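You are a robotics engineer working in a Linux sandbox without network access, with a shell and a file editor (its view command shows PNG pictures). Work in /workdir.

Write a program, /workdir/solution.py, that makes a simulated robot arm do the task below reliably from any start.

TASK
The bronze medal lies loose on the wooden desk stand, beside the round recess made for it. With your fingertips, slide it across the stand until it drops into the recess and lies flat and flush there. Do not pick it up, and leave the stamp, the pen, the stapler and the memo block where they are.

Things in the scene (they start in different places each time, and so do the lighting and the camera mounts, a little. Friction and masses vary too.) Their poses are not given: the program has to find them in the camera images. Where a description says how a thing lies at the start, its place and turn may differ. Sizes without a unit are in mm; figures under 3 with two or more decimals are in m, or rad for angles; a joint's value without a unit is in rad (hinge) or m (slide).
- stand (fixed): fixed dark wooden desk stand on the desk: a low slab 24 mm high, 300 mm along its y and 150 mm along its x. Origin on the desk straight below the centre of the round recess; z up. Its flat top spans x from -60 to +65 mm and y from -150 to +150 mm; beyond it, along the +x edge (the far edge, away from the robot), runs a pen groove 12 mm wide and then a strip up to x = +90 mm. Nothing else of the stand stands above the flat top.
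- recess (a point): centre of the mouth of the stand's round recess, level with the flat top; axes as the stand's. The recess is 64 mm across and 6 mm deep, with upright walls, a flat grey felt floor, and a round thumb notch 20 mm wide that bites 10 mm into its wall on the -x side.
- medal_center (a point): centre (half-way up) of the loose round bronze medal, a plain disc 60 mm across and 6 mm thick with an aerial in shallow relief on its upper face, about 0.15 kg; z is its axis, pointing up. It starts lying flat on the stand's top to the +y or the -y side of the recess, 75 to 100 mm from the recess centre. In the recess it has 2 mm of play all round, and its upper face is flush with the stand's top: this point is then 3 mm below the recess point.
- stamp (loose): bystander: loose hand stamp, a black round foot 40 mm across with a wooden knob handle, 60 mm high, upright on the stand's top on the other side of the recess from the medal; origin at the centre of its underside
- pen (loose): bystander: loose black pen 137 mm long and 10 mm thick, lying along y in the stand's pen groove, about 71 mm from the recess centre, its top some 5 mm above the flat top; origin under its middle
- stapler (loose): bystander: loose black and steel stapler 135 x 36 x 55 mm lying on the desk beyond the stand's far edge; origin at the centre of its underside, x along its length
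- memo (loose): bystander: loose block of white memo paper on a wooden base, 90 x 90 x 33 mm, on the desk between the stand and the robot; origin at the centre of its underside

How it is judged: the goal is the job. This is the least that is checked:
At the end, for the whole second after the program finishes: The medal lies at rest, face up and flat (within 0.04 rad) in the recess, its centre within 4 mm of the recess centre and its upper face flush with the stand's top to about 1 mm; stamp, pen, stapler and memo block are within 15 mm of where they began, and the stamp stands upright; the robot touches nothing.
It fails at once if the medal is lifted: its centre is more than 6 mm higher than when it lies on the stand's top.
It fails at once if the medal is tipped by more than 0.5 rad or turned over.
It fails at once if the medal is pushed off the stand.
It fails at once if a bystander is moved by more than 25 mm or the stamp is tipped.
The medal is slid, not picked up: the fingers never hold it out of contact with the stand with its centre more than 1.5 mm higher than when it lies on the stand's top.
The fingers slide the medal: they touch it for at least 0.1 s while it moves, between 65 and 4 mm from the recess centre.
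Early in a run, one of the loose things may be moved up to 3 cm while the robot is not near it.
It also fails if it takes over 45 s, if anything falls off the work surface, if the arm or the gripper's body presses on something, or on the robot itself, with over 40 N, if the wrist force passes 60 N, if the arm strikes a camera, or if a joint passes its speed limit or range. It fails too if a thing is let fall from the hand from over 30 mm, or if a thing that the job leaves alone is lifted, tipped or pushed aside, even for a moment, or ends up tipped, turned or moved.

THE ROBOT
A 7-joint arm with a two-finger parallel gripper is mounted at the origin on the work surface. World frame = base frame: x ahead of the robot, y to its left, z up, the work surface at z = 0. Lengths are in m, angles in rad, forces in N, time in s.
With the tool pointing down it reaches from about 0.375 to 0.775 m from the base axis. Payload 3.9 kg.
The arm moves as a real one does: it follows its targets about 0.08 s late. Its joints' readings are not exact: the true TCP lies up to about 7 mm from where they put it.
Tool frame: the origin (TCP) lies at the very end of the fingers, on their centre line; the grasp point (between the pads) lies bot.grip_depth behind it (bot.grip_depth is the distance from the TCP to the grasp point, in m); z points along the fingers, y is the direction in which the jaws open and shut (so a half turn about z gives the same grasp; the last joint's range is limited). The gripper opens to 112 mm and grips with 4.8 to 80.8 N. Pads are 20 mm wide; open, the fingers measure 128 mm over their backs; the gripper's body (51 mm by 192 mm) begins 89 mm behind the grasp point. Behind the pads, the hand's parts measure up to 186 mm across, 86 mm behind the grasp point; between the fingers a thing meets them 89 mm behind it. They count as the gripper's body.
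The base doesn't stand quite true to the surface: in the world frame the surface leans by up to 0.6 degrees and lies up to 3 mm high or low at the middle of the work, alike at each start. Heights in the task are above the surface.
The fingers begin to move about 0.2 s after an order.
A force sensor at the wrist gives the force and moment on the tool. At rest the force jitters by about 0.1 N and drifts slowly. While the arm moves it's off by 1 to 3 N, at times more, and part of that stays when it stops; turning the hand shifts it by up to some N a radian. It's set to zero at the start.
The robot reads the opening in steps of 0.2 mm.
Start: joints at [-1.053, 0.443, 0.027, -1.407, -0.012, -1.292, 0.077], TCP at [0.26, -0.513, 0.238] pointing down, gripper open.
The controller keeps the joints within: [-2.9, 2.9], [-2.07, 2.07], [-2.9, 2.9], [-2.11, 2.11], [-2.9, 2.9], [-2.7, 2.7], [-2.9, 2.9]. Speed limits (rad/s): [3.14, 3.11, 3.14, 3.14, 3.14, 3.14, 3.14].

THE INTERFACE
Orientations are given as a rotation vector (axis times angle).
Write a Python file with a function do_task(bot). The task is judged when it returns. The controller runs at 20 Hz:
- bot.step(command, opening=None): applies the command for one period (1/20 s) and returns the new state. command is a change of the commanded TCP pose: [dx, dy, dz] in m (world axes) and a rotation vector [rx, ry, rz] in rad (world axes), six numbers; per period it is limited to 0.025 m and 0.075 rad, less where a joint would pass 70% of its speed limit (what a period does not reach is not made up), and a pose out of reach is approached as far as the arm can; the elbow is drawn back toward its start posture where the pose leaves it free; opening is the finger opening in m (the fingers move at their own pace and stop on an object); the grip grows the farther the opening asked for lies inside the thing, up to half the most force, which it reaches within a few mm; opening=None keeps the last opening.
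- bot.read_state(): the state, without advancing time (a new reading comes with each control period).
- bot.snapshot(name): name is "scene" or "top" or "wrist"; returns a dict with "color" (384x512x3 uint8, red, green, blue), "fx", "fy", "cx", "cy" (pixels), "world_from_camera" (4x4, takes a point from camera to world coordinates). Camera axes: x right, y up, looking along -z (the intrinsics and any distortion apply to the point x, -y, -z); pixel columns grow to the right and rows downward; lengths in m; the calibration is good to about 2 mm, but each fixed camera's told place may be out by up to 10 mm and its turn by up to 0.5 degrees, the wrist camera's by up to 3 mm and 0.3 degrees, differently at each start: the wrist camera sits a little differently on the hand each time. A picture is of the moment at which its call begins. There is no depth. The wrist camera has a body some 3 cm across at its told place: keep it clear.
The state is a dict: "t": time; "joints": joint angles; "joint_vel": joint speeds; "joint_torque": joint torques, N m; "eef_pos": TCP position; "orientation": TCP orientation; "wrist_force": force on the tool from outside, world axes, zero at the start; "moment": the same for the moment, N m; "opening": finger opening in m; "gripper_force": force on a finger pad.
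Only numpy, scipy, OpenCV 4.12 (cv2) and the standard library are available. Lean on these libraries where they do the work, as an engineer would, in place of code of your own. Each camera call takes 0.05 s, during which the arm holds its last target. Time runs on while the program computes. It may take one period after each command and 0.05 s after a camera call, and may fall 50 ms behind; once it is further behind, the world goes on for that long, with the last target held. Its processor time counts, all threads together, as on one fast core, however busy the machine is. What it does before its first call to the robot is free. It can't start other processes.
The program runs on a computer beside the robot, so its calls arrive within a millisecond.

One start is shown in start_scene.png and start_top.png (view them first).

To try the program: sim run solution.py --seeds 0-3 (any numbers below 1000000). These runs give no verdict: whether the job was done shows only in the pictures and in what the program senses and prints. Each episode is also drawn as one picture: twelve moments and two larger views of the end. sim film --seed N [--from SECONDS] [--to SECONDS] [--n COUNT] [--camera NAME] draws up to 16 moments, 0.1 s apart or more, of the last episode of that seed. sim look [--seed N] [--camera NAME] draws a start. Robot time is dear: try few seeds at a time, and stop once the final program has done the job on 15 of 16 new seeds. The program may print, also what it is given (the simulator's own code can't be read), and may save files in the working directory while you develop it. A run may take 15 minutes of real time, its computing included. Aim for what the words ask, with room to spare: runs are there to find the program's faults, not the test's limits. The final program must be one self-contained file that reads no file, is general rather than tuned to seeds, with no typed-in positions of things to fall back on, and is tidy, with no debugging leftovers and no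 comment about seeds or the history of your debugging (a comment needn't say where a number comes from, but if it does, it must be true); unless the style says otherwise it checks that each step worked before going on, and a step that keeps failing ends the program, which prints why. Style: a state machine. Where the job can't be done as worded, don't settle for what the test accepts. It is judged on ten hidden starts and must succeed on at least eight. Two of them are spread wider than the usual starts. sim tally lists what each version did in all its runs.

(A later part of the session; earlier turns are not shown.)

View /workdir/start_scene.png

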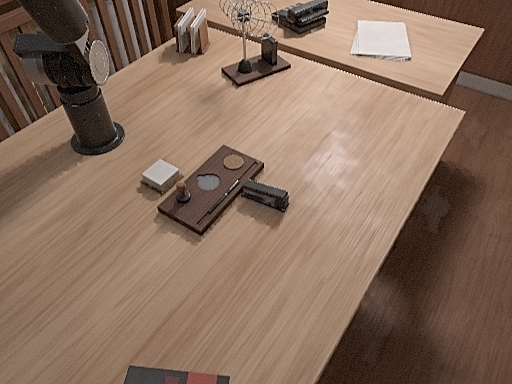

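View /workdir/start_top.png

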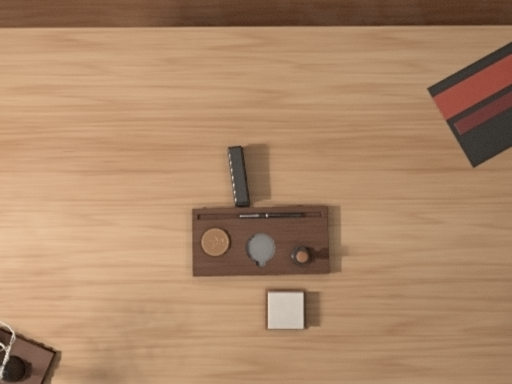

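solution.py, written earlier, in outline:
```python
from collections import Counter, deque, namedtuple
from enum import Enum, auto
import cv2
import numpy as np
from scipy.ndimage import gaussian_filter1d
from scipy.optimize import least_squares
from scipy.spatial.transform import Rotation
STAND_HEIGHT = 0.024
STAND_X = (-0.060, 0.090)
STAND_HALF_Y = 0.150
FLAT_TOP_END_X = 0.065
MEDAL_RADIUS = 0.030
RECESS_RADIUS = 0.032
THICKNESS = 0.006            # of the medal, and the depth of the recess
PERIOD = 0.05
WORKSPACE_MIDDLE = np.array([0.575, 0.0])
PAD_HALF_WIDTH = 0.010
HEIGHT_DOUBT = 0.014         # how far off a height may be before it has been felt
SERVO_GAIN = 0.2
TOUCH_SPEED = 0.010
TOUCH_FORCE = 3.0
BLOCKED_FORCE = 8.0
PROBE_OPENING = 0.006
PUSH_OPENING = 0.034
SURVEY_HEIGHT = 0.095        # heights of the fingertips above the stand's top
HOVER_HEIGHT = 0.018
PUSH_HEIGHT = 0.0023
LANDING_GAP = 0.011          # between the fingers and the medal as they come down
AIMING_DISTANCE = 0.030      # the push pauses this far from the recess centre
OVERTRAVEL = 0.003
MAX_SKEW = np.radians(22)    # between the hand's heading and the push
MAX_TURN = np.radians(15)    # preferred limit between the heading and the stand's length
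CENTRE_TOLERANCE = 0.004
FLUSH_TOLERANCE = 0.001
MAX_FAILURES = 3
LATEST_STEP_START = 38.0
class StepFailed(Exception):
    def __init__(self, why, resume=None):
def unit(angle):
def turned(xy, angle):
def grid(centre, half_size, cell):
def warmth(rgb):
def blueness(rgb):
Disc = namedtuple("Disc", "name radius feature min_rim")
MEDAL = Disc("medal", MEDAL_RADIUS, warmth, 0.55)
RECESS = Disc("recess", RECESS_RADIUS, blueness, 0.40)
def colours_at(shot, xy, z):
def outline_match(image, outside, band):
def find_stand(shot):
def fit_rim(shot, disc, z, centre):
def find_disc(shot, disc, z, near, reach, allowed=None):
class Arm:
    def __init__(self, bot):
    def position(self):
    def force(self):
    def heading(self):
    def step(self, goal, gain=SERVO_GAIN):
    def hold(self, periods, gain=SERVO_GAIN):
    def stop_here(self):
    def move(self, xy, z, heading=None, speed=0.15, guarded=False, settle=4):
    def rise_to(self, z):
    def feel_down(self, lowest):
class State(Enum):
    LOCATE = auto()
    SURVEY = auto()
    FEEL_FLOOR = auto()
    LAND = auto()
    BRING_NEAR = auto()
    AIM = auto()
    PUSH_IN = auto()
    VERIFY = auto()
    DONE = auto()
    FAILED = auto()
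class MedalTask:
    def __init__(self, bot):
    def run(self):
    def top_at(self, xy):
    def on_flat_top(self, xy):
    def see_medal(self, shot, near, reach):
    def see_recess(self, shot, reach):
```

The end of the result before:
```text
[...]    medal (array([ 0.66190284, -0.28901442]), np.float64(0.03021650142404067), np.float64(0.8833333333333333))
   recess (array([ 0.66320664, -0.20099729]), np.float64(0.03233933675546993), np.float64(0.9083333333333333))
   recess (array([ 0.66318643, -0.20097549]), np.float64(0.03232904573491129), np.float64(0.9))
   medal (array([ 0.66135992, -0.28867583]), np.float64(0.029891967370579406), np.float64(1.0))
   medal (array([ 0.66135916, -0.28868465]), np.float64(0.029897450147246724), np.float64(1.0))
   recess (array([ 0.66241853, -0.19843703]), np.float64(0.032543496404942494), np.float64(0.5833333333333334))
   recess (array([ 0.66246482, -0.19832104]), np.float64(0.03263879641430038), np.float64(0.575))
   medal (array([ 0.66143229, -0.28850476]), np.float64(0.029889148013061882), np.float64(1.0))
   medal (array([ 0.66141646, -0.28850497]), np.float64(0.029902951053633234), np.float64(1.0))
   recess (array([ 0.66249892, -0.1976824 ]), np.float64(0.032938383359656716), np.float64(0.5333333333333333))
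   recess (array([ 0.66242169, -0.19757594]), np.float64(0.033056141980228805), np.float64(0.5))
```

```bash
cd /workdir; cat solution.py devtail.py > dev.py; sim run dev.py --seeds 1
```

```text
seed 1: ran (18.78 s, 0.33 s of it while the program computed)
  peaks (forces smoothed over 0.04 s; joint_speed as a share of its limit): {'wrist_N': 18.05, 'joint_speed': 0.39}
  printed:
    0.0 locate rec [0.4832 0.0488] medal(stand) [38.9279 95.966 ] top 24.0 slope 0.000 crad [34.7184  0.    ] q7 0.08 ['r r31.2 0.85', 'm r29.6 1.00']
    3.0 survey rec [0.4966 0.0351] medal(stand) [38.5851 98.3162] top 24.0 slope 0.000 crad [34.7184  0.    ] q7 1.73 ['r r32.3 0.87', 'm r30.3 1.00']
    9.2 land rec [0.4966 0.0351] medal(stand) [38.6325 97.8393] top 28.2 slope 0.004 crad [34.7184  0.    ] q7 1.61 ['m r29.7 1.00']
    11.7 aim rec [0.4972 0.0359] medal(stand) [12.567  29.5436] top 28.2 slope 0.004 crad [31.5333  1.316 ] q7 1.66 ['m r29.7 0.97', 'r r31.9 0.50']
    The medal is in: 2.1 mm off centre, its face -0.0 mm from flush.
    16.6 verify rec [0.4972 0.0359] medal(stand) [1.501  1.4731] top 28.2 slope 0.004 crad [31.5333  1.316 ] q7 1.55 ['m r29.7 1.00']
seed 1 drawn, picture: /workdir/pics/film_3_1.png
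1 run
```

View /workdir/pics/film_3_1.png

```bash
cd /workdir; cat > show.py <<'E'
import pickle,sys,glob
from solution import *
np.set_printoptions(precision=1,suppress=True)
def load(k): return pickle.load(open(sorted(glob.glob('d/log_*'))[k],'rb'))
def overlay(L,i,crop=(slice(0,280),slice(150,410)),S=2):
    n,p=L['shots'][i]; im=cv2.resize(p['color'],None,fx=S,fy=S,interpolation=cv2.INTER_CUBIC)
    T=p['world_from_camera']
    for j,name,z,(c,r,seen) in L['fits']:
        if j!=i: continue
        P=np.c_[c+r*unit(np.linspace(0,6.28,40)),np.full(40,z)]; l=(P-T[:3,3])@T[:3,:3]
        for a,b in zip(p['cx']-p['fx']*l[:,0]/l[:,2],p['cy']+p['fy']*l[:,1]/l[:,2]): cv2.circle(im,(round((a+.5)*S-.5),round((b+.5)*S-.5)),1,(0,255,0),-1)
    return im[crop[0].start*S:crop[0].stop*S,crop[1].start*S:crop[1].stop*S,::-1]
if __name__=='__main__':
    L=load(int(sys.argv[1])); print(L['marks'])
    cv2.imwrite('m.png',np.hstack([overlay(L,i) for i in range(1,len(L['shots']))]))
    if len(sys.argv)>2:
      for s in L['states']:
        if float(sys.argv[2])<s['t']<float(sys.argv[3]): print(round(s['t'],2),s['eef_pos']*1e3,s['wrist_force'],round(s['opening']*1e3,1))
E
python3 show.py -1 4.5 19
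```

View /workdir/m.png

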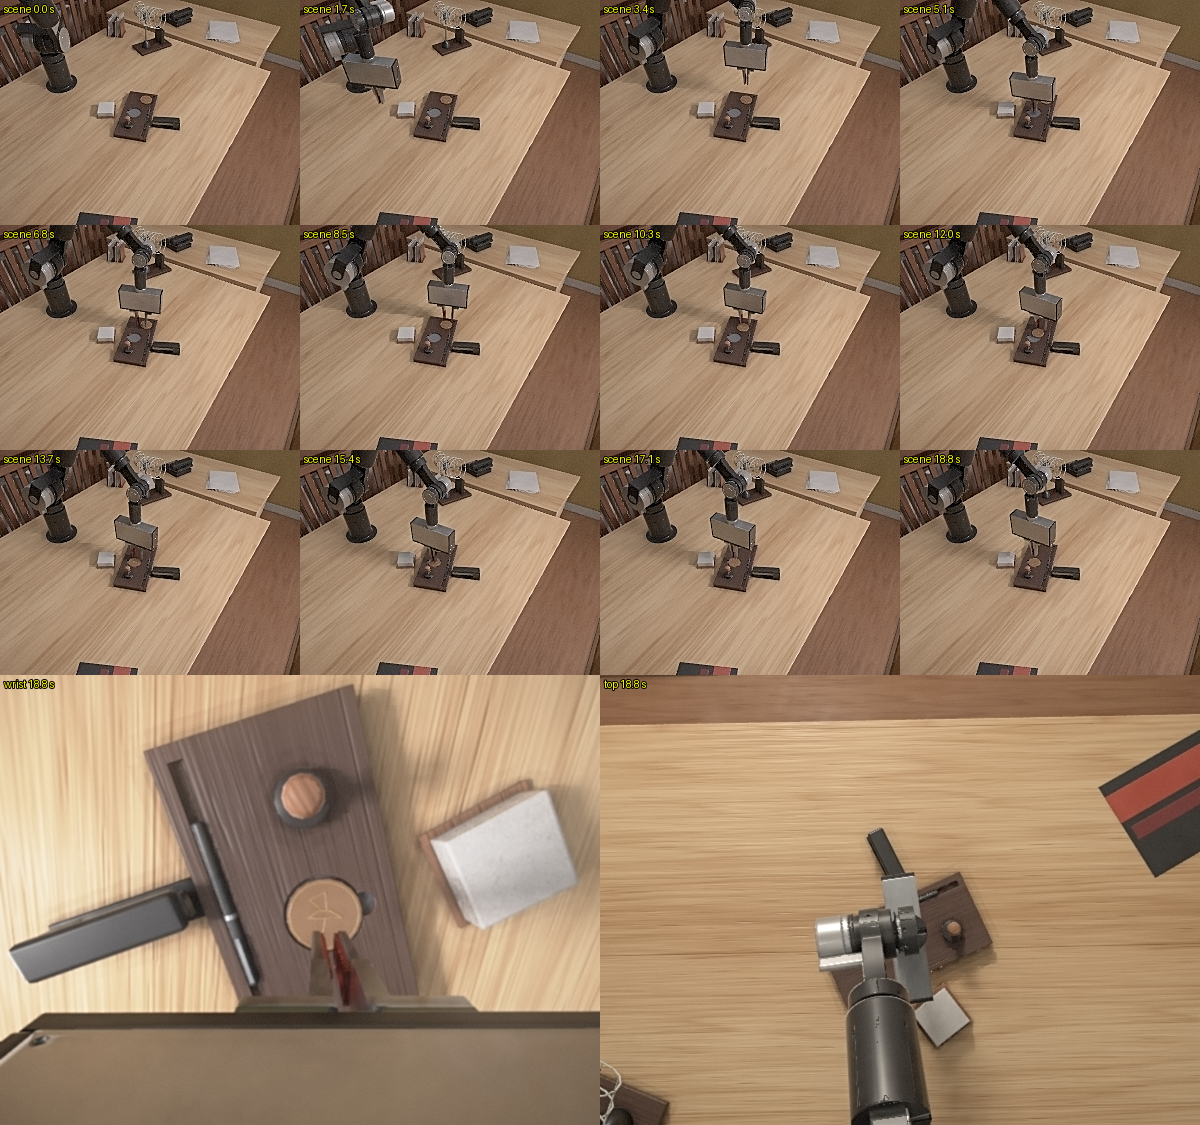

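```text
[('locate', 0.0), ('survey', 3.0333), ('feel_floor', 5.8833), ('land', 9.2333), ('bring_near', 11.5833), ('aim', 11.6833), ('push_in', 14.7333), ('verify', 16.6333)]
4.53 [497.   32.6  36. ] [ 0.6 -0.   0.2] 6.0
4.58 [496.4  33.5  33.5] [ 0.4 -0.5  0.4] 6.0
4.63 [496.   34.5  31.8] [ 1.   0.2 -0.4] 6.0
4.68 [495.6  35.4  31. ] [ 0.3 -0.1 -0.4] 6.0
4.73 [495.3  35.9  30.9] [0.  0.2 0.2] 6.0
4.78 [495.3  36.2  30.9] [0.  0.2 0.1] 6.0
4.83 [495.3  36.2  30.8] [0.  0.3 0.3] 6.0
4.88 [495.2  36.1  30.4] [ 0.1 -0.   0.2] 6.0
4.93 [495.1  35.8  30. ] [-0.2  0.   0.3] 6.0
4.98 [494.9  35.6  29.4] [-0.4 -0.5  0.6] 6.0
5.03 [495.   35.4  28.8] [-0.4 -0.2  0.3] 6.0
5.08 [495.8  35.3  28.5] [-0.4  0.4  0.1] 6.0
5.13 [496.7  35.3  28.2] [0.5 0.2 0.4] 6.0
5.18 [497.3  35.4  27.9] [0.1 0.2 0.7] 6.0
5.23 [497.7  35.4  27.6] [0.3 0.7 0.1] 6.0
5.28 [497.9  35.4  27.2] [-0.1  0.1 -0. ] 6.0
5.33 [497.8  35.4  26.7] [-0.3  0.2  0.2] 6.0
5.38 [497.7  35.3  26.2] [-0.2 -0.  -0. ] 6.0
5.43 [497.6  35.3  25.6] [ 0.2  0.  -0.1] 6.0
5.48 [497.5  35.3  25.1] [-0.1  0.3  0.2] 6.0
5.53 [497.5  35.2  24.6] [0.2 0.1 0.6] 6.0
5.58 [497.4  35.2  24. ] [0.1 0.3 0.2] 6.0
5.63 [497.3  35.2  23.5] [0.1 0.5 0.2] 6.0
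5.68 [497.2  35.2  23. ] [-0.1  0.2 -0.1] 6.0
5.73 [497.2  35.2  22.5] [-0.3  0.5  0.1] 6.0
5.78 [497.1  35.2  22.2] [-1.6  1.8 19.7] 6.0
5.83 [497.1  35.2  22.2] [-2.1  1.2 16.5] 6.0
5.88 [497.1  35.2  22.2] [-2.   1.4 16.1] 6.0
5.93 [497.1  35.1  22.2] [-1.2  0.9 11.7] 6.0
5.98 [497.2  35.2  22.3] [-0.8 -0.2  2.2] 6.0
6.03 [497.1  35.2  22.6] [ 0.4 -0.4  0.3] 6.0
6.08 [495.7  35.1  24.2] [ 0.9 -0.5 -0.8] 6.0
6.13 [494.7  34.9  28.3] [ 0.3  0.7 -1.3] 6.0
6.18 [495.1  34.9  34.3] [-0.2  0.3  0.2] 6.0
6.23 [496.3  35.   40.6] [-0.7  1.4  0.9] 6.0
6.28 [497.6  35.1  45.6] [ 0.4 -0.3  1.1] 6.0
6.33 [498.5  35.7  48.5] [-0.1 -0.5  0.2] 6.0
6.38 [498.3  37.4  49.4] [-0.6 -0.8 -0. ] 6.0
6.43 [497.8  41.   49.5] [ 0.5 -0.2  0.4] 6.0
6.48 [497.2  46.7  49.5] [-0.  -1.4 -1.1] 8.7
6.53 [496.4  54.2  49.5] [ 0.3 -0.4 -0. ] 13.8
6.58 [495.3  62.9  49.5] [-0.8 -0.3  0.8] 19.6
6.63 [494.   72.6  49.5] [ 0.4 -1.1  0.4] 25.5
6.68 [492.3  82.9  49.4] [-1.6 -1.9  0.1] 30.8
6.73 [490.3  93.5  49.1] [-0.5 -2.5  1.7] 32.9
6.78 [488.2 104.3  48.5] [-2.2  0.8 -0.9] 33.6
6.83 [486.7 115.3  47.9] [-0.6  0.9 -3.1] 33.8
6.88 [485.2 126.1  47.4] [ 0.6  0.1 -0.6] 34.0
6.93 [483.9 136.6  47. ] [-2.4  0.5 -0. ] 34.0
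6.98 [482.7 146.6  46.7] [-0.5  0.  -0.2] 34.0
7.03 [481.5 155.9  46.5] [0.2 0.6 0.1] 34.0
7.08 [480.5 164.2  46.4] [-0.3  1.   0.6] 34.0
7.13 [479.6 171.4  46.1] [-0.9  2.3  1.2] 34.0
7.18 [478.8 177.1  45.7] [-1.2  1.5 -0.8] 34.0
7.23 [478.1 181.1  45.1] [-0.2  0.3 -0.9] 34.0
7.28 [477.6 183.3  44.4] [-0.  -0.1 -0.4] 34.0
7.33 [477.4 183.8  43.9] [-0.5  0.6  0. ] 34.0
7.38 [477.5 183.1  43.8] [-0.5 -0.2  0.1] 34.0
7.43 [477.7 182.3  43.9] [ 0.  -0.   0.4] 34.0
7.53 [477.9 181.4  44. ] [-0.2 -0.1 -0.1] 34.0
7.58 [477.9 181.3  44. ] [-0.3  0.1  0.1] 34.0
7.63 [477.9 181.2  44. ] [-0.3  0.   0.5] 34.0
7.68 [477.8 181.4  43.4] [-0.6 -1.1  0.7] 34.0
7.73 [478.8 182.2  42.2] [-0.5 -0.5  1.4] 34.0
7.78 [480.1 183.1  40.6] [-0.2 -0.8  1. ] 34.0
7.83 [481.  183.8  38.6] [-0.5  0.9  1.2] 34.0
7.88 [480.7 183.9  36.3] [ 0.4  0.6 -0.3] 34.0
7.93 [479.6 183.5  34.1] [-0.1 -0.5  0.3] 34.0
7.98 [478.6 183.   32.6] [-0.2 -0.1  0.3] 34.0
8.03 [477.9 182.6  32. ] [-0.3  0.2 -0.1] 34.0
8.08 [477.8 182.4  31.9] [-0.  -0.   0.4] 34.0
8.13 [477.9 182.4  31.8] [0.2 0.1 0.2] 34.0
8.18 [478.  182.4  31.6] [0.4 0.1 0.2] 34.0
8.23 [478.1 182.5  31.3] [ 0.1  0.4 -0. ] 34.0
8.28 [478.1 182.5  30.8] [-0.3  0.3  0.4] 34.0
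8.33 [478.1 182.5  30.3] [-0.2 -0.1  0.3] 34.0
8.38 [478.1 182.4  29.7] [-0.1 -0.1  0.7] 34.0
8.43 [478.1 182.4  29.2] [0.1 0.3 0.2] 34.0
8.48 [478.1 182.4  28.6] [ 0.1  0.3 -0.2] 34.0
8.53 [478.1 182.4  28.1] [-0.3  0.1  0.2] 34.0
8.58 [478.2 182.4  27.8] [-1.5  0.7 10.2] 34.0
8.63 [478.1 182.4  27.7] [-2.2  0.7 13.5] 34.0
8.68 [478.1 182.4  27.7] [-2.   0.6 12.3] 34.0
8.73 [478.1 182.4  27.7] [-1.6  0.5 11.3] 34.0
8.78 [478.1 182.4  27.7] [-1.4  0.6 10.3] 34.0
8.83 [478.1 182.4  27.8] [-0.6  0.8  9.5] 34.0
8.88 [478.1 182.4  27.8] [0.  1.  8.4] 34.0
8.93 [478.1 182.4  27.8] [0.7 1.2 7.4] 34.0
8.98 [478.1 182.4  27.8] [1.4 1.5 6.6] 34.0
9.03 [478.1 182.4  27.9] [1.  0.7 4.6] 34.0
9.08 [478.1 182.4  27.9] [-0.3  0.3  2.8] 34.0
9.13 [478.1 182.4  28.1] [-0.1  0.2  0.2] 34.0
9.18 [477.9 182.3  28.4] [-0.1  0.   0.3] 34.0
9.23 [478.1 182.3  28.8] [0.1 0.1 0.5] 34.0
9.28 [478.5 182.5  29.2] [0.2 0.3 0.3] 34.0
9.33 [478.8 182.6  29.4] [-0.1  0.3  0.3] 34.0
9.38 [478.9 182.5  29.6] [-0.5  0.2  0.2] 34.0
9.43 [479.  182.1  29.6] [-0.2  0.3  0.1] 34.0
9.48 [479.1 181.6  29.7] [-0.1  0.4 -0.1] 34.0
9.53 [479.2 181.1  29.8] [-0.6  0.2 -0.3] 34.0
9.58 [479.5 180.5  30.4] [-0.3  0.7  0.6] 34.0
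9.63 [479.8 179.9  31. ] [-0.3  0.1  0. ] 34.0
9.68 [480.3 178.9  31.7] [0.2 0.1 0.3] 34.0
9.73 [481.1 177.1  32.3] [0.3 0.4 0.4] 34.0
9.78 [481.6 174.5  32.6] [-0.  -0.3  1.4] 34.0
9.83 [481.9 171.2  32.3] [ 0.4 -0.1  0.6] 34.0
9.88 [482.1 167.9  31.8] [0.  0.8 2.1] 34.0
9.93 [482.6 165.   31.5] [0.3 1.7 3.6] 34.0
9.98 [483.  162.3  31.4] [0.1 2.3 4.8] 34.0
10.03 [483.4 159.6  31.2] [0.2 1.8 6.1] 34.0
10.08 [483.7 157.1  31.1] [1.  2.1 6.6] 34.0
10.13 [483.9 154.5  31. ] [0.5 0.4 0.1] 34.0
10.18 [483.7 151.5  30.7] [-0.2  1.   1.3] 34.0
10.23 [483.8 148.6  30.6] [-0.   0.3  1.7] 34.0
10.28 [484.1 145.8  30.6] [ 0.9 -0.4  0.9] 34.0
10.33 [484.6 143.   30.6] [ 0.4 -0.3  0.3] 34.0
10.38 [485.3 140.4  30.7] [0.4 0.2 0.4] 34.0
10.43 [486.  137.7  30.7] [-0.2  0.5  1.1] 34.0
10.48 [486.6 135.   30.8] [0.9 0.  0.1] 34.0
10.53 [487.1 132.3  30.8] [-0.   0.1 -0.2] 34.0
10.58 [487.5 129.5  30.5] [0.2 1.2 0.4] 34.0
10.63 [487.8 126.7  30. ] [ 0.4  0.3 -0.2] 34.0
10.68 [488.  124.   29.5] [-0.7 -0.3  1.1] 34.0
10.73 [488.2 121.3  29.1] [-0.6  0.4  0.3] 34.0
10.78 [488.4 118.7  28.9] [-0.2  2.1  0.3] 34.0
10.83 [488.7 116.2  28.8] [-1.2  1.9  1.2] 34.0
10.88 [489.1 113.9  28.9] [-0.5  0.4  0.3] 34.0
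10.93 [489.5 111.7  29. ] [-0.   0.8  1. ] 34.0
10.98 [489.8 109.6  29. ] [-0.1  0.1  0.7] 34.0
11.03 [490.2 107.7  29.1] [-0.8 -0.1  0.5] 34.0
11.08 [490.5 106.   29.2] [-1.2  0.1  0.8] 34.0
11.13 [490.8 104.5  29.2] [-0.3  0.5 -0.6] 34.0
11.18 [491.  103.1  29.2] [-0.4  0.4  0. ] 34.0
11.23 [491.2 101.9  29.3] [-0.4  0.5 -0.1] 34.0
11.28 [491.4 101.   29.3] [-0.2  0.5 -0.2] 34.0
11.33 [491.5 100.3  29.3] [-0.4  0.8 -0.3] 34.0
11.38 [491.6  99.7  29.3] [-0.1  0.2 -0.1] 34.0
11.43 [491.7  99.5  29.3] [-0.5  0.  -0.6] 34.0
11.48 [491.7  99.3  29.3] [-0.2  0.2 -0.4] 34.0
11.53 [491.8  99.2  29.4] [-0.4 -0.2 -0.6] 34.0
11.58 [492.   99.1  29.8] [-0.6  0.3 -0.4] 34.0
11.63 [492.4  99.1  30.4] [-0.9 -0.  -0.4] 34.0
11.68 [492.6  99.1  31.1] [-0.8 -0.4 -0.5] 34.0
11.78 [492.7  99.   31.8] [-0.2  0.2 -0.5] 34.0
11.83 [492.7  98.9  31.9] [-0.4  0.2 -0.1] 34.0
11.88 [492.6  98.8  31.9] [-0.5 -0.1 -0.2] 34.0
11.93 [492.6  98.8  31.8] [-0.2 -0.1 -0.1] 34.0
11.98 [492.6  98.9  31.7] [-0.2 -0.4 -0.2] 34.0
12.03 [492.8  98.9  31.5] [-0.2  0.1  0.2] 34.0
12.08 [492.7  98.7  31.4] [-0.2  0.4 -0.1] 34.0
12.13 [492.7  98.1  31.2] [-0.4  0.6  0.2] 34.0
12.18 [492.7  97.3  31.1] [-0.4  0.8  0.9] 34.0
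12.23 [492.7  96.3  30.9] [-0.4  1.2  0.9] 34.0
12.28 [492.6  95.1  30.7] [-0.1  0.6  0.6] 34.0
12.33 [492.5  93.9  30.6] [0.3 0.1 0.8] 34.0
12.38 [492.3  92.6  30.3] [-0.   0.4  0.5] 34.0
12.43 [492.1  91.3  30.2] [-0.1  0.2  1.2] 34.0
12.48 [492.   90.1  29.9] [-0.7  0.9  1.2] 34.0
12.53 [491.8  88.8  29.7] [-0.4  0.6  1.5] 34.0
12.58 [491.7  87.6  29.5] [0.  1.1 1. ] 34.0
12.63 [491.6  86.2  29.3] [-0.3  0.8  1.6] 34.0
12.68 [491.5  84.9  29.2] [-0.5  0.8  1.6] 34.0
12.73 [491.4  83.6  29. ] [-0.5  0.3  1.5] 34.0
12.78 [491.4  82.3  29. ] [-0.7  0.4  0.9] 34.0
12.83 [491.5  81.   29.4] [-0.2  0.6  0.5] 34.0
12.88 [491.7  79.7  29.9] [-0.1  0.4  0.6] 34.0
12.93 [491.9  78.4  30.3] [0.2 0.7 1. ] 34.0
12.98 [492.1  77.1  30.7] [-0.  -0.4  0.2] 34.0
13.03 [492.3  75.8  30.9] [-0.6  0.1  0.5] 34.0
13.08 [492.3  74.6  31. ] [-0.6  0.8 -0.1] 34.0
13.13 [492.3  73.5  31. ] [-0.2  0.7  0.6] 34.0
13.18 [492.3  72.3  30.9] [-0.3  0.5  0.2] 34.0
13.23 [492.3  71.2  30.8] [0.5 0.1 0.1] 34.0
13.28 [492.3  70.2  30.7] [0.2 0.6 0. ] 34.0
13.33 [492.2  69.2  30.6] [ 0.3  0.5 -0.1] 34.0
13.38 [492.2  68.3  30.6] [-0.3  0.4 -0.2] 34.0
13.43 [492.1  67.3  30.5] [-0.5 -0.1  0.1] 34.0
13.48 [492.1  66.6  30.5] [-0.5 -0.3  0.2] 34.0
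13.53 [492.   65.9  30.5] [-0.3  0.2  0.1] 34.0
13.58 [492.   65.3  30.5] [-0.7 -0.1  0.1] 34.0
13.63 [492.   64.9  30.5] [-0.2 -0.2 -0.1] 34.0
13.68 [492.   64.5  30.5] [ 0.1 -0.2 -0.1] 34.0
13.73 [492.   64.2  30.5] [-0.2  0.1  0. ] 34.0
13.78 [492.   64.1  30.4] [-0.2  0.  -0. ] 34.0
13.83 [492.   64.1  30.4] [ 0.   0.  -0.1] 34.0
13.88 [492.   64.1  30.4] [-0.1  0.  -0.1] 34.0
13.93 [492.   64.1  30.4] [-0.2  0.3 -0.1] 34.0
13.98 [492.   64.1  30.4] [-0.1  0.2  0.1] 34.0
14.03 [492.   64.2  30.4] [-0.1  0.3 -0.2] 34.0
14.08 [492.   64.3  30.4] [-0.1  0.2  0. ] 34.0
14.13 [492.   64.3  30.4] [-0.2  0.2 -0.1] 34.0
14.18 [492.   64.3  30.4] [ 0.4 -0.   0.4] 34.0
14.23 [492.   64.5  30.4] [-0.2 -0.4  0.4] 34.0
14.28 [491.9  65.1  30.4] [-0.4 -0.1  0.4] 34.0
14.33 [491.8  66.1  30.4] [-0.6 -0.2  0.2] 34.0
14.38 [491.6  67.2  30.4] [-0.5 -0.1  0.5] 34.0
14.43 [491.5  68.2  30.4] [-0.5  0.4 -0.4] 34.0
14.48 [491.6  69.   30.8] [-0.9  0.6 -1. ] 34.0
14.53 [492.   69.5  31.9] [-0.   0.5 -1. ] 34.0
14.58 [491.1  69.6  33.9] [-0.4  0.9 -0.7] 34.0
14.63 [489.3  69.5  36.6] [-0.8  0.4 -0.5] 34.0
14.68 [488.7  69.5  40.1] [-0.7 -0.3 -0.1] 34.0
14.73 [489.6  69.8  43.6] [-1.  -0.   0.6] 34.0
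14.78 [491.   70.1  46.2] [ 0.3 -0.5  0.4] 34.0
14.83 [492.   70.3  47.4] [0.1 0.1 0.6] 34.0
14.88 [492.4  70.4  47.7] [-0.   0.   0.4] 34.0
14.98 [492.4  70.3  47.8] [-0.3  0.2  0.1] 31.3
15.03 [492.5  70.3  47.8] [-0.5  0.8  0. ] 26.2
15.08 [492.7  68.7  47.8] [-0.2  0.9  0.4] 20.5
15.13 [493.2  64.9  47.7] [-0.5  0.4  0.6] 14.3
15.18 [493.5  59.4  46.9] [-0.7  0.1 -0.7] 9.2
15.23 [494.4  53.   45.3] [-1.   0.4 -0.6] 7.1
15.28 [495.4  46.2  43.3] [-0.4  1.  -0.5] 6.4
15.33 [496.1  39.9  41.3] [ 0.1 -1.4 -0.7] 6.2
15.38 [496.5  35.   39.6] [ 0.7 -2.2  0.2] 6.0
15.43 [496.7  32.3  38.5] [-0.7 -1.5  0.5] 6.0
15.48 [497.   31.6  38.1] [-0.3 -0.9  0.1] 6.0
15.53 [497.5  31.6  38. ] [-0.5  0.   0.1] 6.0
15.58 [498.3  31.7  37.7] [-0.7 -0.3 -0.2] 6.0
15.63 [498.9  31.7  37.2] [-0.6 -0.1 -0.1] 6.0
15.68 [499.5  31.8  36.5] [-0.5 -0.1 -0.5] 6.0
15.73 [499.9  32.4  35.8] [-0.4 -0.1 -0.6] 6.0
15.78 [499.8  33.7  35.1] [ 0.  -0.1 -0.8] 6.0
15.83 [499.   35.3  34.4] [-0.2 -0.3 -0.4] 6.0
15.88 [497.9  36.7  33.9] [-0.6 -0.  -0. ] 6.0
15.93 [496.8  37.6  33.4] [-0.6  0.3  0.2] 6.0
15.98 [496.4  38.1  33. ] [-0.5 -0.1  0.4] 6.0
16.03 [496.2  38.3  32.5] [-0.8 -0.2  0.1] 6.0
16.08 [496.   38.2  31.9] [-0.7 -0.6 -0.2] 6.0
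16.13 [496.   38.2  31.3] [-0.9 -0.4 -0.1] 6.0
16.18 [496.   38.1  30.8] [-0.7  0.1  0.2] 6.0
16.23 [496.1  38.1  30.4] [-0.5  0.   0. ] 6.0
16.28 [496.3  38.1  29.9] [-0.4  0.  -0.1] 6.0
16.33 [496.5  38.1  29.5] [-0.3 -0.   0.4] 6.0
16.38 [496.6  38.1  29.1] [-0.2 -0.1  0.2] 6.0
16.43 [496.7  38.1  28.7] [-0.3  0.1  0.2] 6.0
16.48 [496.8  37.8  28.3] [-0.8  0.   0.8] 6.0
16.53 [496.9  37.6  28.2] [-2.   4.2 15.8] 6.0
16.58 [497.1  37.3  28.2] [-2.7  3.9 17.5] 6.0
16.63 [497.2  37.   28.2] [-2.5  4.  17.7] 6.0
16.68 [497.3  37.   28.2] [-2.3  4.1 17.8] 6.0
16.73 [497.3  36.9  28.2] [-2.3  4.  17.7] 6.0
16.78 [497.3  36.9  28.2] [-1.4  4.  16.5] 6.0
16.83 [496.2  36.7  28.5] [ 0.3 -0.1 -2.2] 6.0
16.88 [493.3  36.6  30.4] [-0.7 -0.5 -1.2] 6.0
16.93 [491.8  36.7  35. ] [-0.4 -0.4 -0.1] 6.0
16.98 [492.9  36.9  42.1] [-1.6 -0.2  1. ] 6.0
17.03 [495.3  36.8  50.5] [0.2 0.5 0.1] 6.0
17.08 [497.7  36.2  59.1] [-0.4 -0.3 -0.8] 6.0
17.13 [499.4  35.2  66.8] [-0.3  0.9  0.5] 6.0
17.18 [500.2  34.4  73.1] [0.4 0.5 0.3] 6.0
17.23 [500.3  34.1  77.7] [ 0.1 -0.6  0.2] 6.0
17.28 [499.9  34.4  80.4] [ 0.2 -0.6  0.6] 6.0
17.33 [499.4  34.9  81.4] [-0.4 -0.5 -0.2] 6.0
17.38 [498.9  35.4  81.4] [-0.3 -0.1 -0.5] 6.0
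17.43 [498.9  35.8  81.3] [-0.1 -0.1 -0. ] 6.0
17.48 [498.9  36.   81.4] [ 0.1  0.  -0.1] 6.0
```

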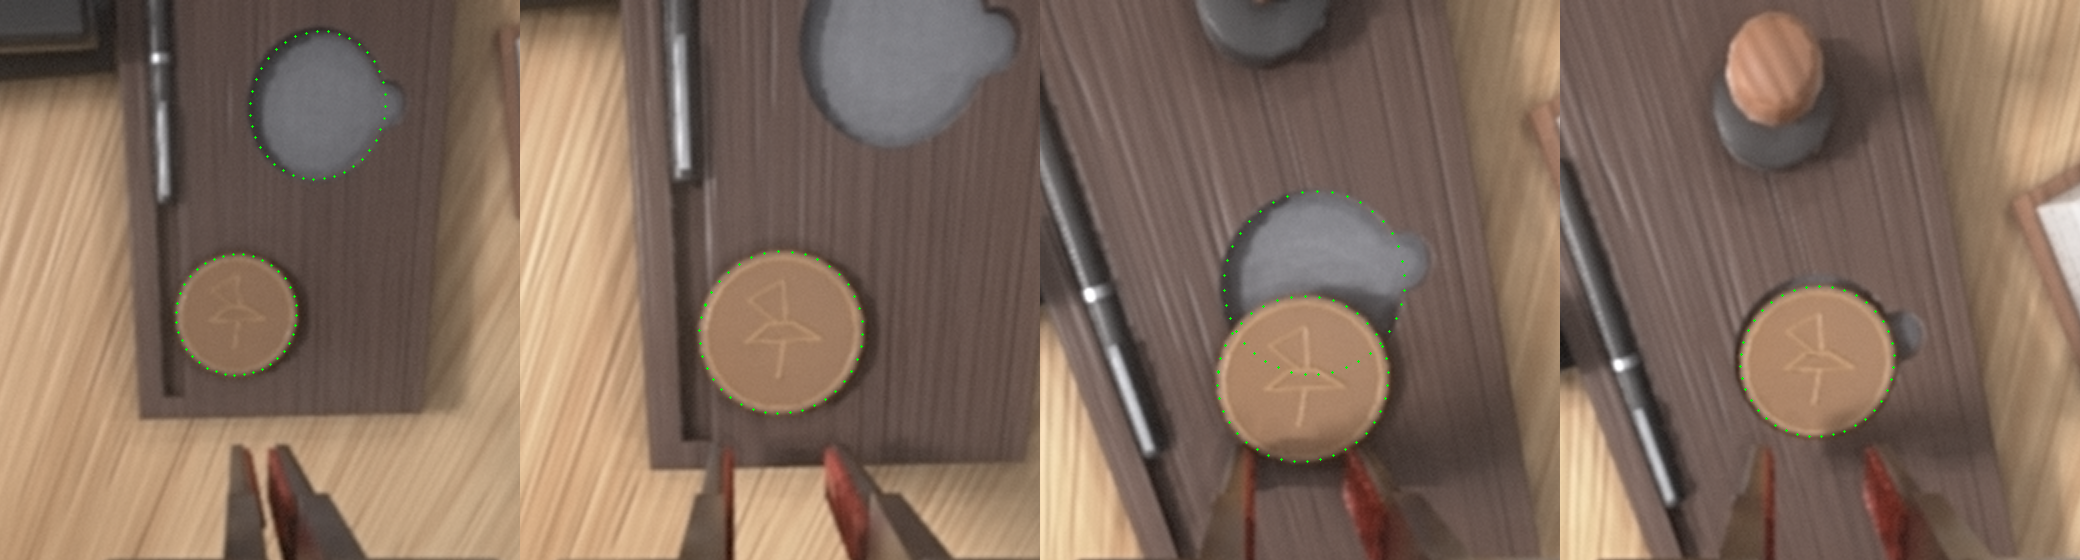

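```bash
cd /workdir; python3 -c "
from show import *
np.set_printoptions(precision=1,suppress=True,linewidth=200)
L=load(-1); S=[s for s in L['states'] if 8.9<s['t']<14]
q0=S[0]['joints'];t0=S[0]['joint_torque']; print(q0.round(3).tolist())
for s in S: print(round(s['t'],2),round(s['eef_pos'][2]*1e3,1),(s['joints']-q0)*1e3,(s['joint_torque']-t0))
"; python3 -c "import matplotlib; print(1)"
```

```text
[0.452, 0.577, -0.017, -1.835, 0.013, -0.73, 1.615]
8.93 27.8 [0. 0. 0. 0. 0. 0. 0.] [0. 0. 0. 0. 0. 0. 0.]
8.98 27.8 [ 0.4  0.  -0.5  0.   0.4  0.1 -0.3] [ 0.  -2.1 -0.1  1.5  0.  -0.6 -0. ]
9.03 27.9 [ 0.7  0.  -0.9  0.2  0.8 -0.  -0.7] [ 0.1 -3.6 -0.1  1.8 -0.  -1.1  0. ]
9.08 27.9 [ 1.   0.  -1.5  0.4  1.3 -0.1 -1. ] [ 0.2 -5.2 -0.   3.5 -0.1 -1.8  0. ]
9.13 28.1 [ 1.3  0.1 -1.9  1.   1.9 -1.2 -1.3] [ 0.3 -7.5 -0.1  4.3 -0.1 -1.9 -0. ]
9.18 28.4 [ 1.6  0.1 -2.4  2.1  2.3 -3.6 -1.6] [  0.4 -10.2  -0.    4.5  -0.1  -1.7  -0. ]
9.23 28.8 [ 1.9  0.1 -2.9  3.6  2.6 -5.5 -1.9] [  0.4 -13.1  -0.    4.1  -0.1  -1.7  -0. ]
9.28 29.2 [ 2.2  0.1 -3.4  4.9  2.9 -6.8 -2.2] [  0.3 -16.2  -0.1   3.9  -0.1  -1.7  -0. ]
9.33 29.4 [ 2.5  0.1 -3.9  5.9  3.3 -7.6 -2.5] [ -0.1 -19.6  -0.3   3.7  -0.1  -1.7  -0. ]
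9.38 29.6 [ 2.6  0.1 -4.6  6.4  3.9 -8.  -2.7] [ -0.4 -23.3  -0.5   3.7  -0.1  -1.7   0. ]
9.43 29.6 [ 2.7  0.1 -5.6  6.5  4.7 -8.1 -2.8] [ -2.3 -27.2  -0.4   3.5  -0.1  -1.7  -0. ]
9.48 29.7 [ 2.6  0.1 -6.8  6.5  5.6 -8.  -2.8] [ -5.3 -31.5  -0.4   2.6  -0.1  -1.5   0. ]
9.53 29.8 [ 2.6 -0.1 -8.3  6.5  6.7 -8.1 -2.8] [ -9.4 -32.9  -0.4   1.4  -0.1  -1.3   0.1]
9.58 30.4 [ 2.7 -0.9 -9.9  6.5  8.  -8.1 -2.8] [-15.  -31.4  -0.4  -0.3  -0.1  -1.    0.3]
9.63 31.0 [  2.6  -2.1 -11.7   6.5   9.4  -8.1  -2.7] [-21.5 -30.1  -0.5  -2.3  -0.1  -0.6   0.5]
9.68 31.7 [  1.7  -3.4 -13.6   6.5  11.1  -8.1  -2.8] [-22.4 -28.9  -0.9  -4.9  -0.2  -0.1   0.8]
9.73 32.3 [ -0.6  -4.3 -15.6   6.5  12.9  -8.   -2.3] [-21.8 -28.3  -1.   -7.9  -0.1   0.5   1. ]
9.78 32.6 [ -4.   -4.8 -18.1   6.   14.7  -8.   -0.9] [-21.  -28.   -0.8  -8.6  -0.1   1.2   1. ]
9.83 32.3 [ -7.9  -4.9 -20.7   4.2  16.6  -6.6   0.5] [-20.2 -28.   -0.4  -7.8  -0.1   1.    1. ]
9.88 31.8 [-12.1  -5.  -23.3   2.   18.7  -4.7   1.9] [-19.6 -26.3  -0.3  -7.6  -0.2   0.9   1. ]
9.93 31.5 [-16.   -5.  -25.6   0.5  20.7  -2.6   3.3] [-19.9 -24.6  -0.7  -8.7  -0.2   0.7   1. ]
9.98 31.4 [-19.8  -5.  -27.8  -0.7  22.7  -1.2   4.8] [-20.2 -22.8  -0.9  -9.2  -0.3   0.7   1. ]
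10.03 31.2 [-23.3  -5.  -29.9  -1.7  24.5  -0.4   6.3] [-20.2 -21.1  -1.   -9.3  -0.3   0.6   1. ]
10.08 31.1 [-26.7  -5.  -32.   -2.4  26.3   0.    7.7] [-20.5 -19.8  -1.1  -9.5  -0.3   0.7   1. ]
10.13 31.0 [-30.   -4.9 -34.2  -3.2  28.1   0.2   9.4] [-20.6 -18.4  -1.2  -8.8  -0.2   0.7   1. ]
10.18 30.7 [-33.5  -4.9 -36.5  -4.5  29.7   0.2  11.1] [-20.1 -15.8  -0.7  -7.4  -0.2   0.8   1. ]
10.23 30.6 [-37.2  -5.  -38.9  -5.5  31.5   0.2  12.9] [-20.  -13.   -0.6  -7.3  -0.2   0.9   1. ]
10.28 30.6 [-40.9  -5.  -41.1  -6.   33.3   0.2  14.6] [-20.  -10.   -0.7  -7.5  -0.2   1.1   1. ]
10.33 30.6 [-44.7  -4.9 -43.3  -6.3  35.1   0.3  16.4] [-20.   -6.7  -0.7  -7.5  -0.2   1.1   1. ]
10.38 30.7 [-48.6  -5.  -45.5  -6.5  37.    1.2  18.1] [-20.   -3.2  -0.8  -7.6  -0.2   0.9   1. ]
10.43 30.7 [-52.5  -4.9 -47.6  -6.6  38.8   1.7  19.9] [-19.9   0.6  -0.8  -7.6  -0.2   0.9   1. ]
10.48 30.8 [-56.5  -4.9 -49.7  -6.7  40.6   2.   21.6] [-19.9   4.6  -0.7  -7.6  -0.2   0.9   1. ]
10.53 30.8 [-60.5  -4.8 -51.8  -6.9  42.3   2.2  23.4] [-19.9   5.5  -0.7  -7.7  -0.2   0.9   1. ]
10.58 30.5 [-64.4  -3.9 -53.9  -6.9  44.    2.4  25.1] [-19.9   4.4  -0.7  -7.8  -0.2   0.9   1. ]
10.63 30.0 [-68.3  -2.8 -55.9  -7.1  45.7   2.6  26.8] [-19.8   3.4  -0.8  -7.9  -0.2   0.9   1. ]
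10.68 29.5 [-72.2  -1.7 -57.8  -7.2  47.3   2.7  28.5] [-19.8   2.5  -0.8  -7.8  -0.2   0.9   1. ]
10.73 29.1 [-76.   -0.8 -59.6  -7.4  48.9   2.7  30.2] [-19.7   2.   -0.8  -7.8  -0.2   0.9   1. ]
10.78 28.9 [-79.8  -0.3 -61.4  -7.6  50.4   2.6  31.8] [-19.6   1.9  -0.8  -7.7  -0.2   0.9   1. ]
10.83 28.8 [-83.4  -0.1 -63.2  -7.7  51.8   2.7  33.3] [-19.5   2.1  -0.8  -7.7  -0.2   0.9   1. ]
10.88 28.9 [-86.9  -0.  -64.8  -7.7  53.1   2.7  34.8] [-19.5   1.2  -0.7  -7.7  -0.2   0.9   1. ]
10.93 29.0 [-90.2  -0.  -66.3  -7.8  54.3   2.8  36.3] [-19.3  -0.1  -0.7  -7.6  -0.2   0.9   1. ]
10.98 29.0 [-93.3  -0.  -67.7  -7.8  55.4   2.8  37.7] [-19.2  -1.6  -0.6  -7.6  -0.2   1.    1. ]
11.03 29.1 [-96.3  -0.1 -68.9  -7.8  56.4   2.8  39. ] [-19.1  -3.3  -0.6  -7.5  -0.2   1.    1. ]
11.08 29.2 [-98.9  -0.1 -69.9  -7.8  57.3   2.9  40.2] [-19.   -5.1  -0.5  -7.4  -0.2   1.    1. ]
11.13 29.2 [-101.4   -0.   -70.8   -7.8   58.     2.9   41.4] [-18.9  -7.3  -0.5  -7.3  -0.2   0.9   1. ]
11.18 29.2 [-103.7   -0.   -71.5   -7.9   58.6    2.9   42.5] [-18.9  -9.7  -0.5  -7.2  -0.2   1.    1. ]
11.23 29.3 [-105.6   -0.   -72.1   -7.8   59.1    2.9   43.4] [-18.8 -12.3  -0.5  -7.1  -0.2   0.9   1. ]
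11.28 29.3 [-107.3   -0.   -72.4   -7.8   59.4    2.9   44.3] [-18.7 -15.3  -0.5  -7.1  -0.2   1.    1. ]
11.33 29.3 [-108.6   -0.   -72.6   -7.9   59.5    3.    45. ] [-18.6 -18.7  -0.4  -7.1  -0.2   1.    1. ]
11.38 29.3 [-109.6   -0.   -72.6   -7.9   59.6    3.    45.6] [-18.5 -22.4  -0.2  -7.1  -0.3   1.    1. ]
11.43 29.3 [-110.3   -0.1  -72.6   -7.8   59.6    3.    46. ] [-18.6 -26.5   0.5  -7.2  -0.4   1.    1. ]
11.48 29.3 [-110.7   -0.   -72.6   -7.9   59.6    3.    46.4] [-18.9 -31.    1.4  -7.4  -0.6   1.    1. ]
11.53 29.4 [-110.9   -0.2  -72.6   -7.9   59.6    3.    46.7] [-19.  -32.8   2.4  -7.6  -0.9   1.    1. ]
11.58 29.8 [-111.1   -1.1  -72.6   -7.9   59.5    3.1   47. ] [-19.1 -31.3   3.5  -7.8  -1.2   1.    1. ]
11.63 30.4 [-111.3   -2.3  -72.6   -7.8   59.6    3.1   47.2] [-19.1 -30.    4.9  -8.1  -1.6   1.    1. ]
11.68 31.1 [-111.5   -3.6  -72.6   -7.9   59.6    3.1   47.4] [-19.1 -28.9   6.5  -8.4  -2.    1.    1. ]
11.78 31.8 [-111.8   -5.3  -72.6   -8.4   59.6    3.1   47.6] [-19.2 -28.3   9.2  -7.3  -2.9   1.1   1. ]
11.83 31.9 [-112.    -5.7  -72.6   -8.7   59.6    3.1   47.6] [-19.6 -28.2  11.3  -7.4  -3.4   1.1   1. ]
11.88 31.9 [-112.3   -5.8  -72.5   -8.9   59.5    3.1   47.6] [-19.5 -27.5  12.5  -7.5  -4.    1.2   0.9]
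11.93 31.8 [-113.    -5.7  -71.6   -9.    59.1    3.1   47.6] [-19.5 -25.9  11.9  -7.5  -4.1   1.2   0.7]
11.98 31.7 [-113.8   -5.8  -70.2   -9.2   57.7    3.3   47.6] [-19.7 -24.4  11.3  -7.4  -3.9   1.1   0.5]
12.03 31.5 [-114.8   -5.8  -68.9   -9.5   56.7    3.8   47.6] [-20.  -22.9  11.1  -7.5  -4.    1.    0.1]
12.08 31.4 [-116.1   -5.8  -67.8   -9.8   56.     4.    46.5] [-20.2 -21.6  10.9  -7.6  -4.1   1.1  -0. ]
12.13 31.2 [-117.7   -5.8  -67.   -10.2   55.3    4.3   44.8] [-20.3 -20.4  10.9  -7.7  -4.1   1.   -0. ]
12.18 31.1 [-119.6   -5.8  -66.5  -10.8   54.6    4.6   43.1] [-20.1 -19.4  11.   -7.8  -4.    1.   -0. ]
12.23 30.9 [-121.7   -5.8  -66.1  -11.3   54.1    4.9   41.4] [-20.  -18.6  11.1  -7.9  -4.    0.9  -0. ]
12.28 30.7 [-123.9   -5.8  -65.9  -12.    53.7    5.2   39.6] [-19.9 -18.   11.1  -7.9  -4.    0.9  -0. ]
12.33 30.6 [-126.3   -5.8  -65.7  -12.7   53.4    5.4   37.8] [-19.8 -17.7  11.2  -8.   -4.    0.9   0. ]
12.38 30.3 [-128.7   -5.8  -65.5  -13.5   53.2    5.6   36. ] [-19.8 -17.7  11.2  -8.   -4.    0.9   0. ]
12.43 30.2 [-131.2   -5.8  -65.4  -14.2   53.1    5.8   34.1] [-19.8 -18.2  11.2  -7.9  -4.    0.9   0. ]
12.48 29.9 [-133.6   -5.8  -65.2  -15.    52.9    6.1   32.2] [-19.8 -19.1  11.2  -7.9  -4.    0.9  -0. ]
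12.53 29.7 [-136.1   -5.8  -65.   -15.7   52.8    6.4   30.2] [-19.8 -20.6  11.2  -8.   -4.    0.9  -0. ]
12.58 29.5 [-138.7   -5.8  -64.8  -16.5   52.7    6.7   28. ] [-19.8 -22.6  11.2  -8.   -4.    0.9  -0. ]
12.63 29.3 [-141.3   -5.8  -64.6  -17.2   52.5    7.    25.8] [-19.8 -25.3  11.2  -7.9  -4.    0.9   0. ]
12.68 29.2 [-143.9   -5.8  -64.5  -17.9   52.4    7.3   23.5] [-19.8 -28.5  11.2  -7.9  -4.    0.9  -0. ]
12.73 29.0 [-146.6   -5.8  -64.3  -18.6   52.3    7.7   21.1] [-19.8 -31.8  11.2  -8.   -4.    0.9  -0. ]
12.78 29.0 [-149.3   -6.3  -64.2  -19.4   52.2    8.    18.8] [-19.7 -30.9  11.2  -7.8  -4.    1.   -0. ]
12.83 29.4 [-152.    -7.4  -64.   -20.1   52.1    8.3   16.3] [-19.7 -30.   11.2  -7.7  -4.    1.   -0. ]
12.88 29.9 [-154.7   -8.7  -63.9  -20.8   52.     8.5   13.9] [-19.6 -29.1  11.3  -7.7  -4.    1.   -0. ]
12.93 30.3 [-157.3  -10.   -63.8  -21.4   51.9    8.8   11.5] [-19.6 -28.4  11.4  -7.7  -4.    1.   -0. ]
12.98 30.7 [-160.   -11.1  -63.7  -22.    51.7    9.2    9.1] [-19.5 -28.   11.5  -7.6  -4.    1.   -0. ]
13.03 30.9 [-162.7  -11.8  -63.6  -22.6   51.5    9.6    6.7] [-19.3 -28.1  11.6  -7.6  -3.9   1.   -0. ]
13.08 31.0 [-165.2  -12.3  -63.4  -23.2   51.5    9.9    4.4] [-19.3 -28.4  11.5  -7.5  -4.    1.   -0. ]
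13.13 31.0 [-167.7  -12.5  -63.2  -23.8   51.3   10.2    2.1] [-19.3 -28.6  11.5  -7.5  -4.    1.   -0. ]
13.18 30.9 [-170.1  -12.7  -62.9  -24.3   51.2   10.6   -0. ] [-19.2 -28.8  11.5  -7.5  -3.9   1.   -0. ]
13.23 30.8 [-172.4  -12.8  -62.7  -24.7   51.    10.9   -2.1] [-19.2 -29.   11.5  -7.6  -3.9   0.9  -0. ]
13.28 30.7 [-174.6  -12.8  -62.5  -25.2   50.8   11.1   -4. ] [-19.1 -29.   11.5  -7.6  -3.9   1.   -0. ]
13.33 30.6 [-176.6  -12.9  -62.3  -25.7   50.7   11.3   -5.8] [-19.1 -29.1  11.5  -7.6  -4.    0.9  -0. ]
13.38 30.6 [-178.6  -13.1  -62.1  -26.1   50.6   11.4   -7.5] [-19.  -29.   11.5  -7.6  -3.9   1.   -0. ]
13.43 30.5 [-180.4  -13.2  -62.   -26.5   50.4   11.5   -9. ] [-18.9 -29.   11.6  -7.6  -3.9   1.   -0. ]
13.48 30.5 [-182.   -13.4  -61.9  -26.9   50.2   11.6  -10.4] [-18.8 -28.9  11.6  -7.6  -3.9   1.   -0. ]
13.53 30.5 [-183.5  -13.5  -61.7  -27.2   50.1   11.8  -11.6] [-18.8 -28.9  11.6  -7.6  -3.9   1.   -0. ]
13.58 30.5 [-184.8  -13.7  -61.5  -27.5   50.    11.9  -12.6] [-18.7 -28.8  11.6  -7.6  -3.9   1.   -0. ]
13.63 30.5 [-185.8  -13.8  -61.3  -27.7   49.8   12.   -13.4] [-18.7 -28.8  11.6  -7.6  -3.9   1.   -0. ]
13.68 30.5 [-186.7  -13.9  -61.1  -27.9   49.7   12.1  -14. ] [-18.6 -28.8  11.6  -7.6  -3.9   1.   -0. ]
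13.73 30.5 [-187.3  -14.   -60.9  -28.1   49.5   12.2  -14.4] [-18.6 -28.8  11.6  -7.5  -3.9   1.   -0. ]
13.78 30.4 [-187.7  -14.   -60.7  -28.2   49.3   12.2  -14.5] [-18.6 -28.8  11.6  -7.6  -3.9   1.   -0. ]
13.83 30.4 [-187.9  -14.1  -60.5  -28.3   49.2   12.2  -14.5] [-18.8 -28.8  11.6  -7.6  -3.9   1.    0. ]
13.88 30.4 [-188.   -14.1  -60.3  -28.3   49.    12.3  -14.5] [-18.9 -28.9  11.6  -7.6  -3.9   1.    0.1]
13.93 30.4 [-188.1  -14.1  -60.1  -28.4   48.9   12.3  -14.5] [-19.  -28.8  11.6  -7.6  -3.9   1.    0.1]
13.98 30.4 [-188.2  -14.1  -59.9  -28.4   48.7   12.3  -14.5] [-18.6 -28.9  11.6  -7.6  -3.9   1.    0.2]
Traceback (most recent call last):
  File "<string>", line 1, in <module>
    import matplotlib; print(1)
    ^^^^^^^^^^^^^^^^^
ModuleNotFoundError: No module named 'matplotlib'
```

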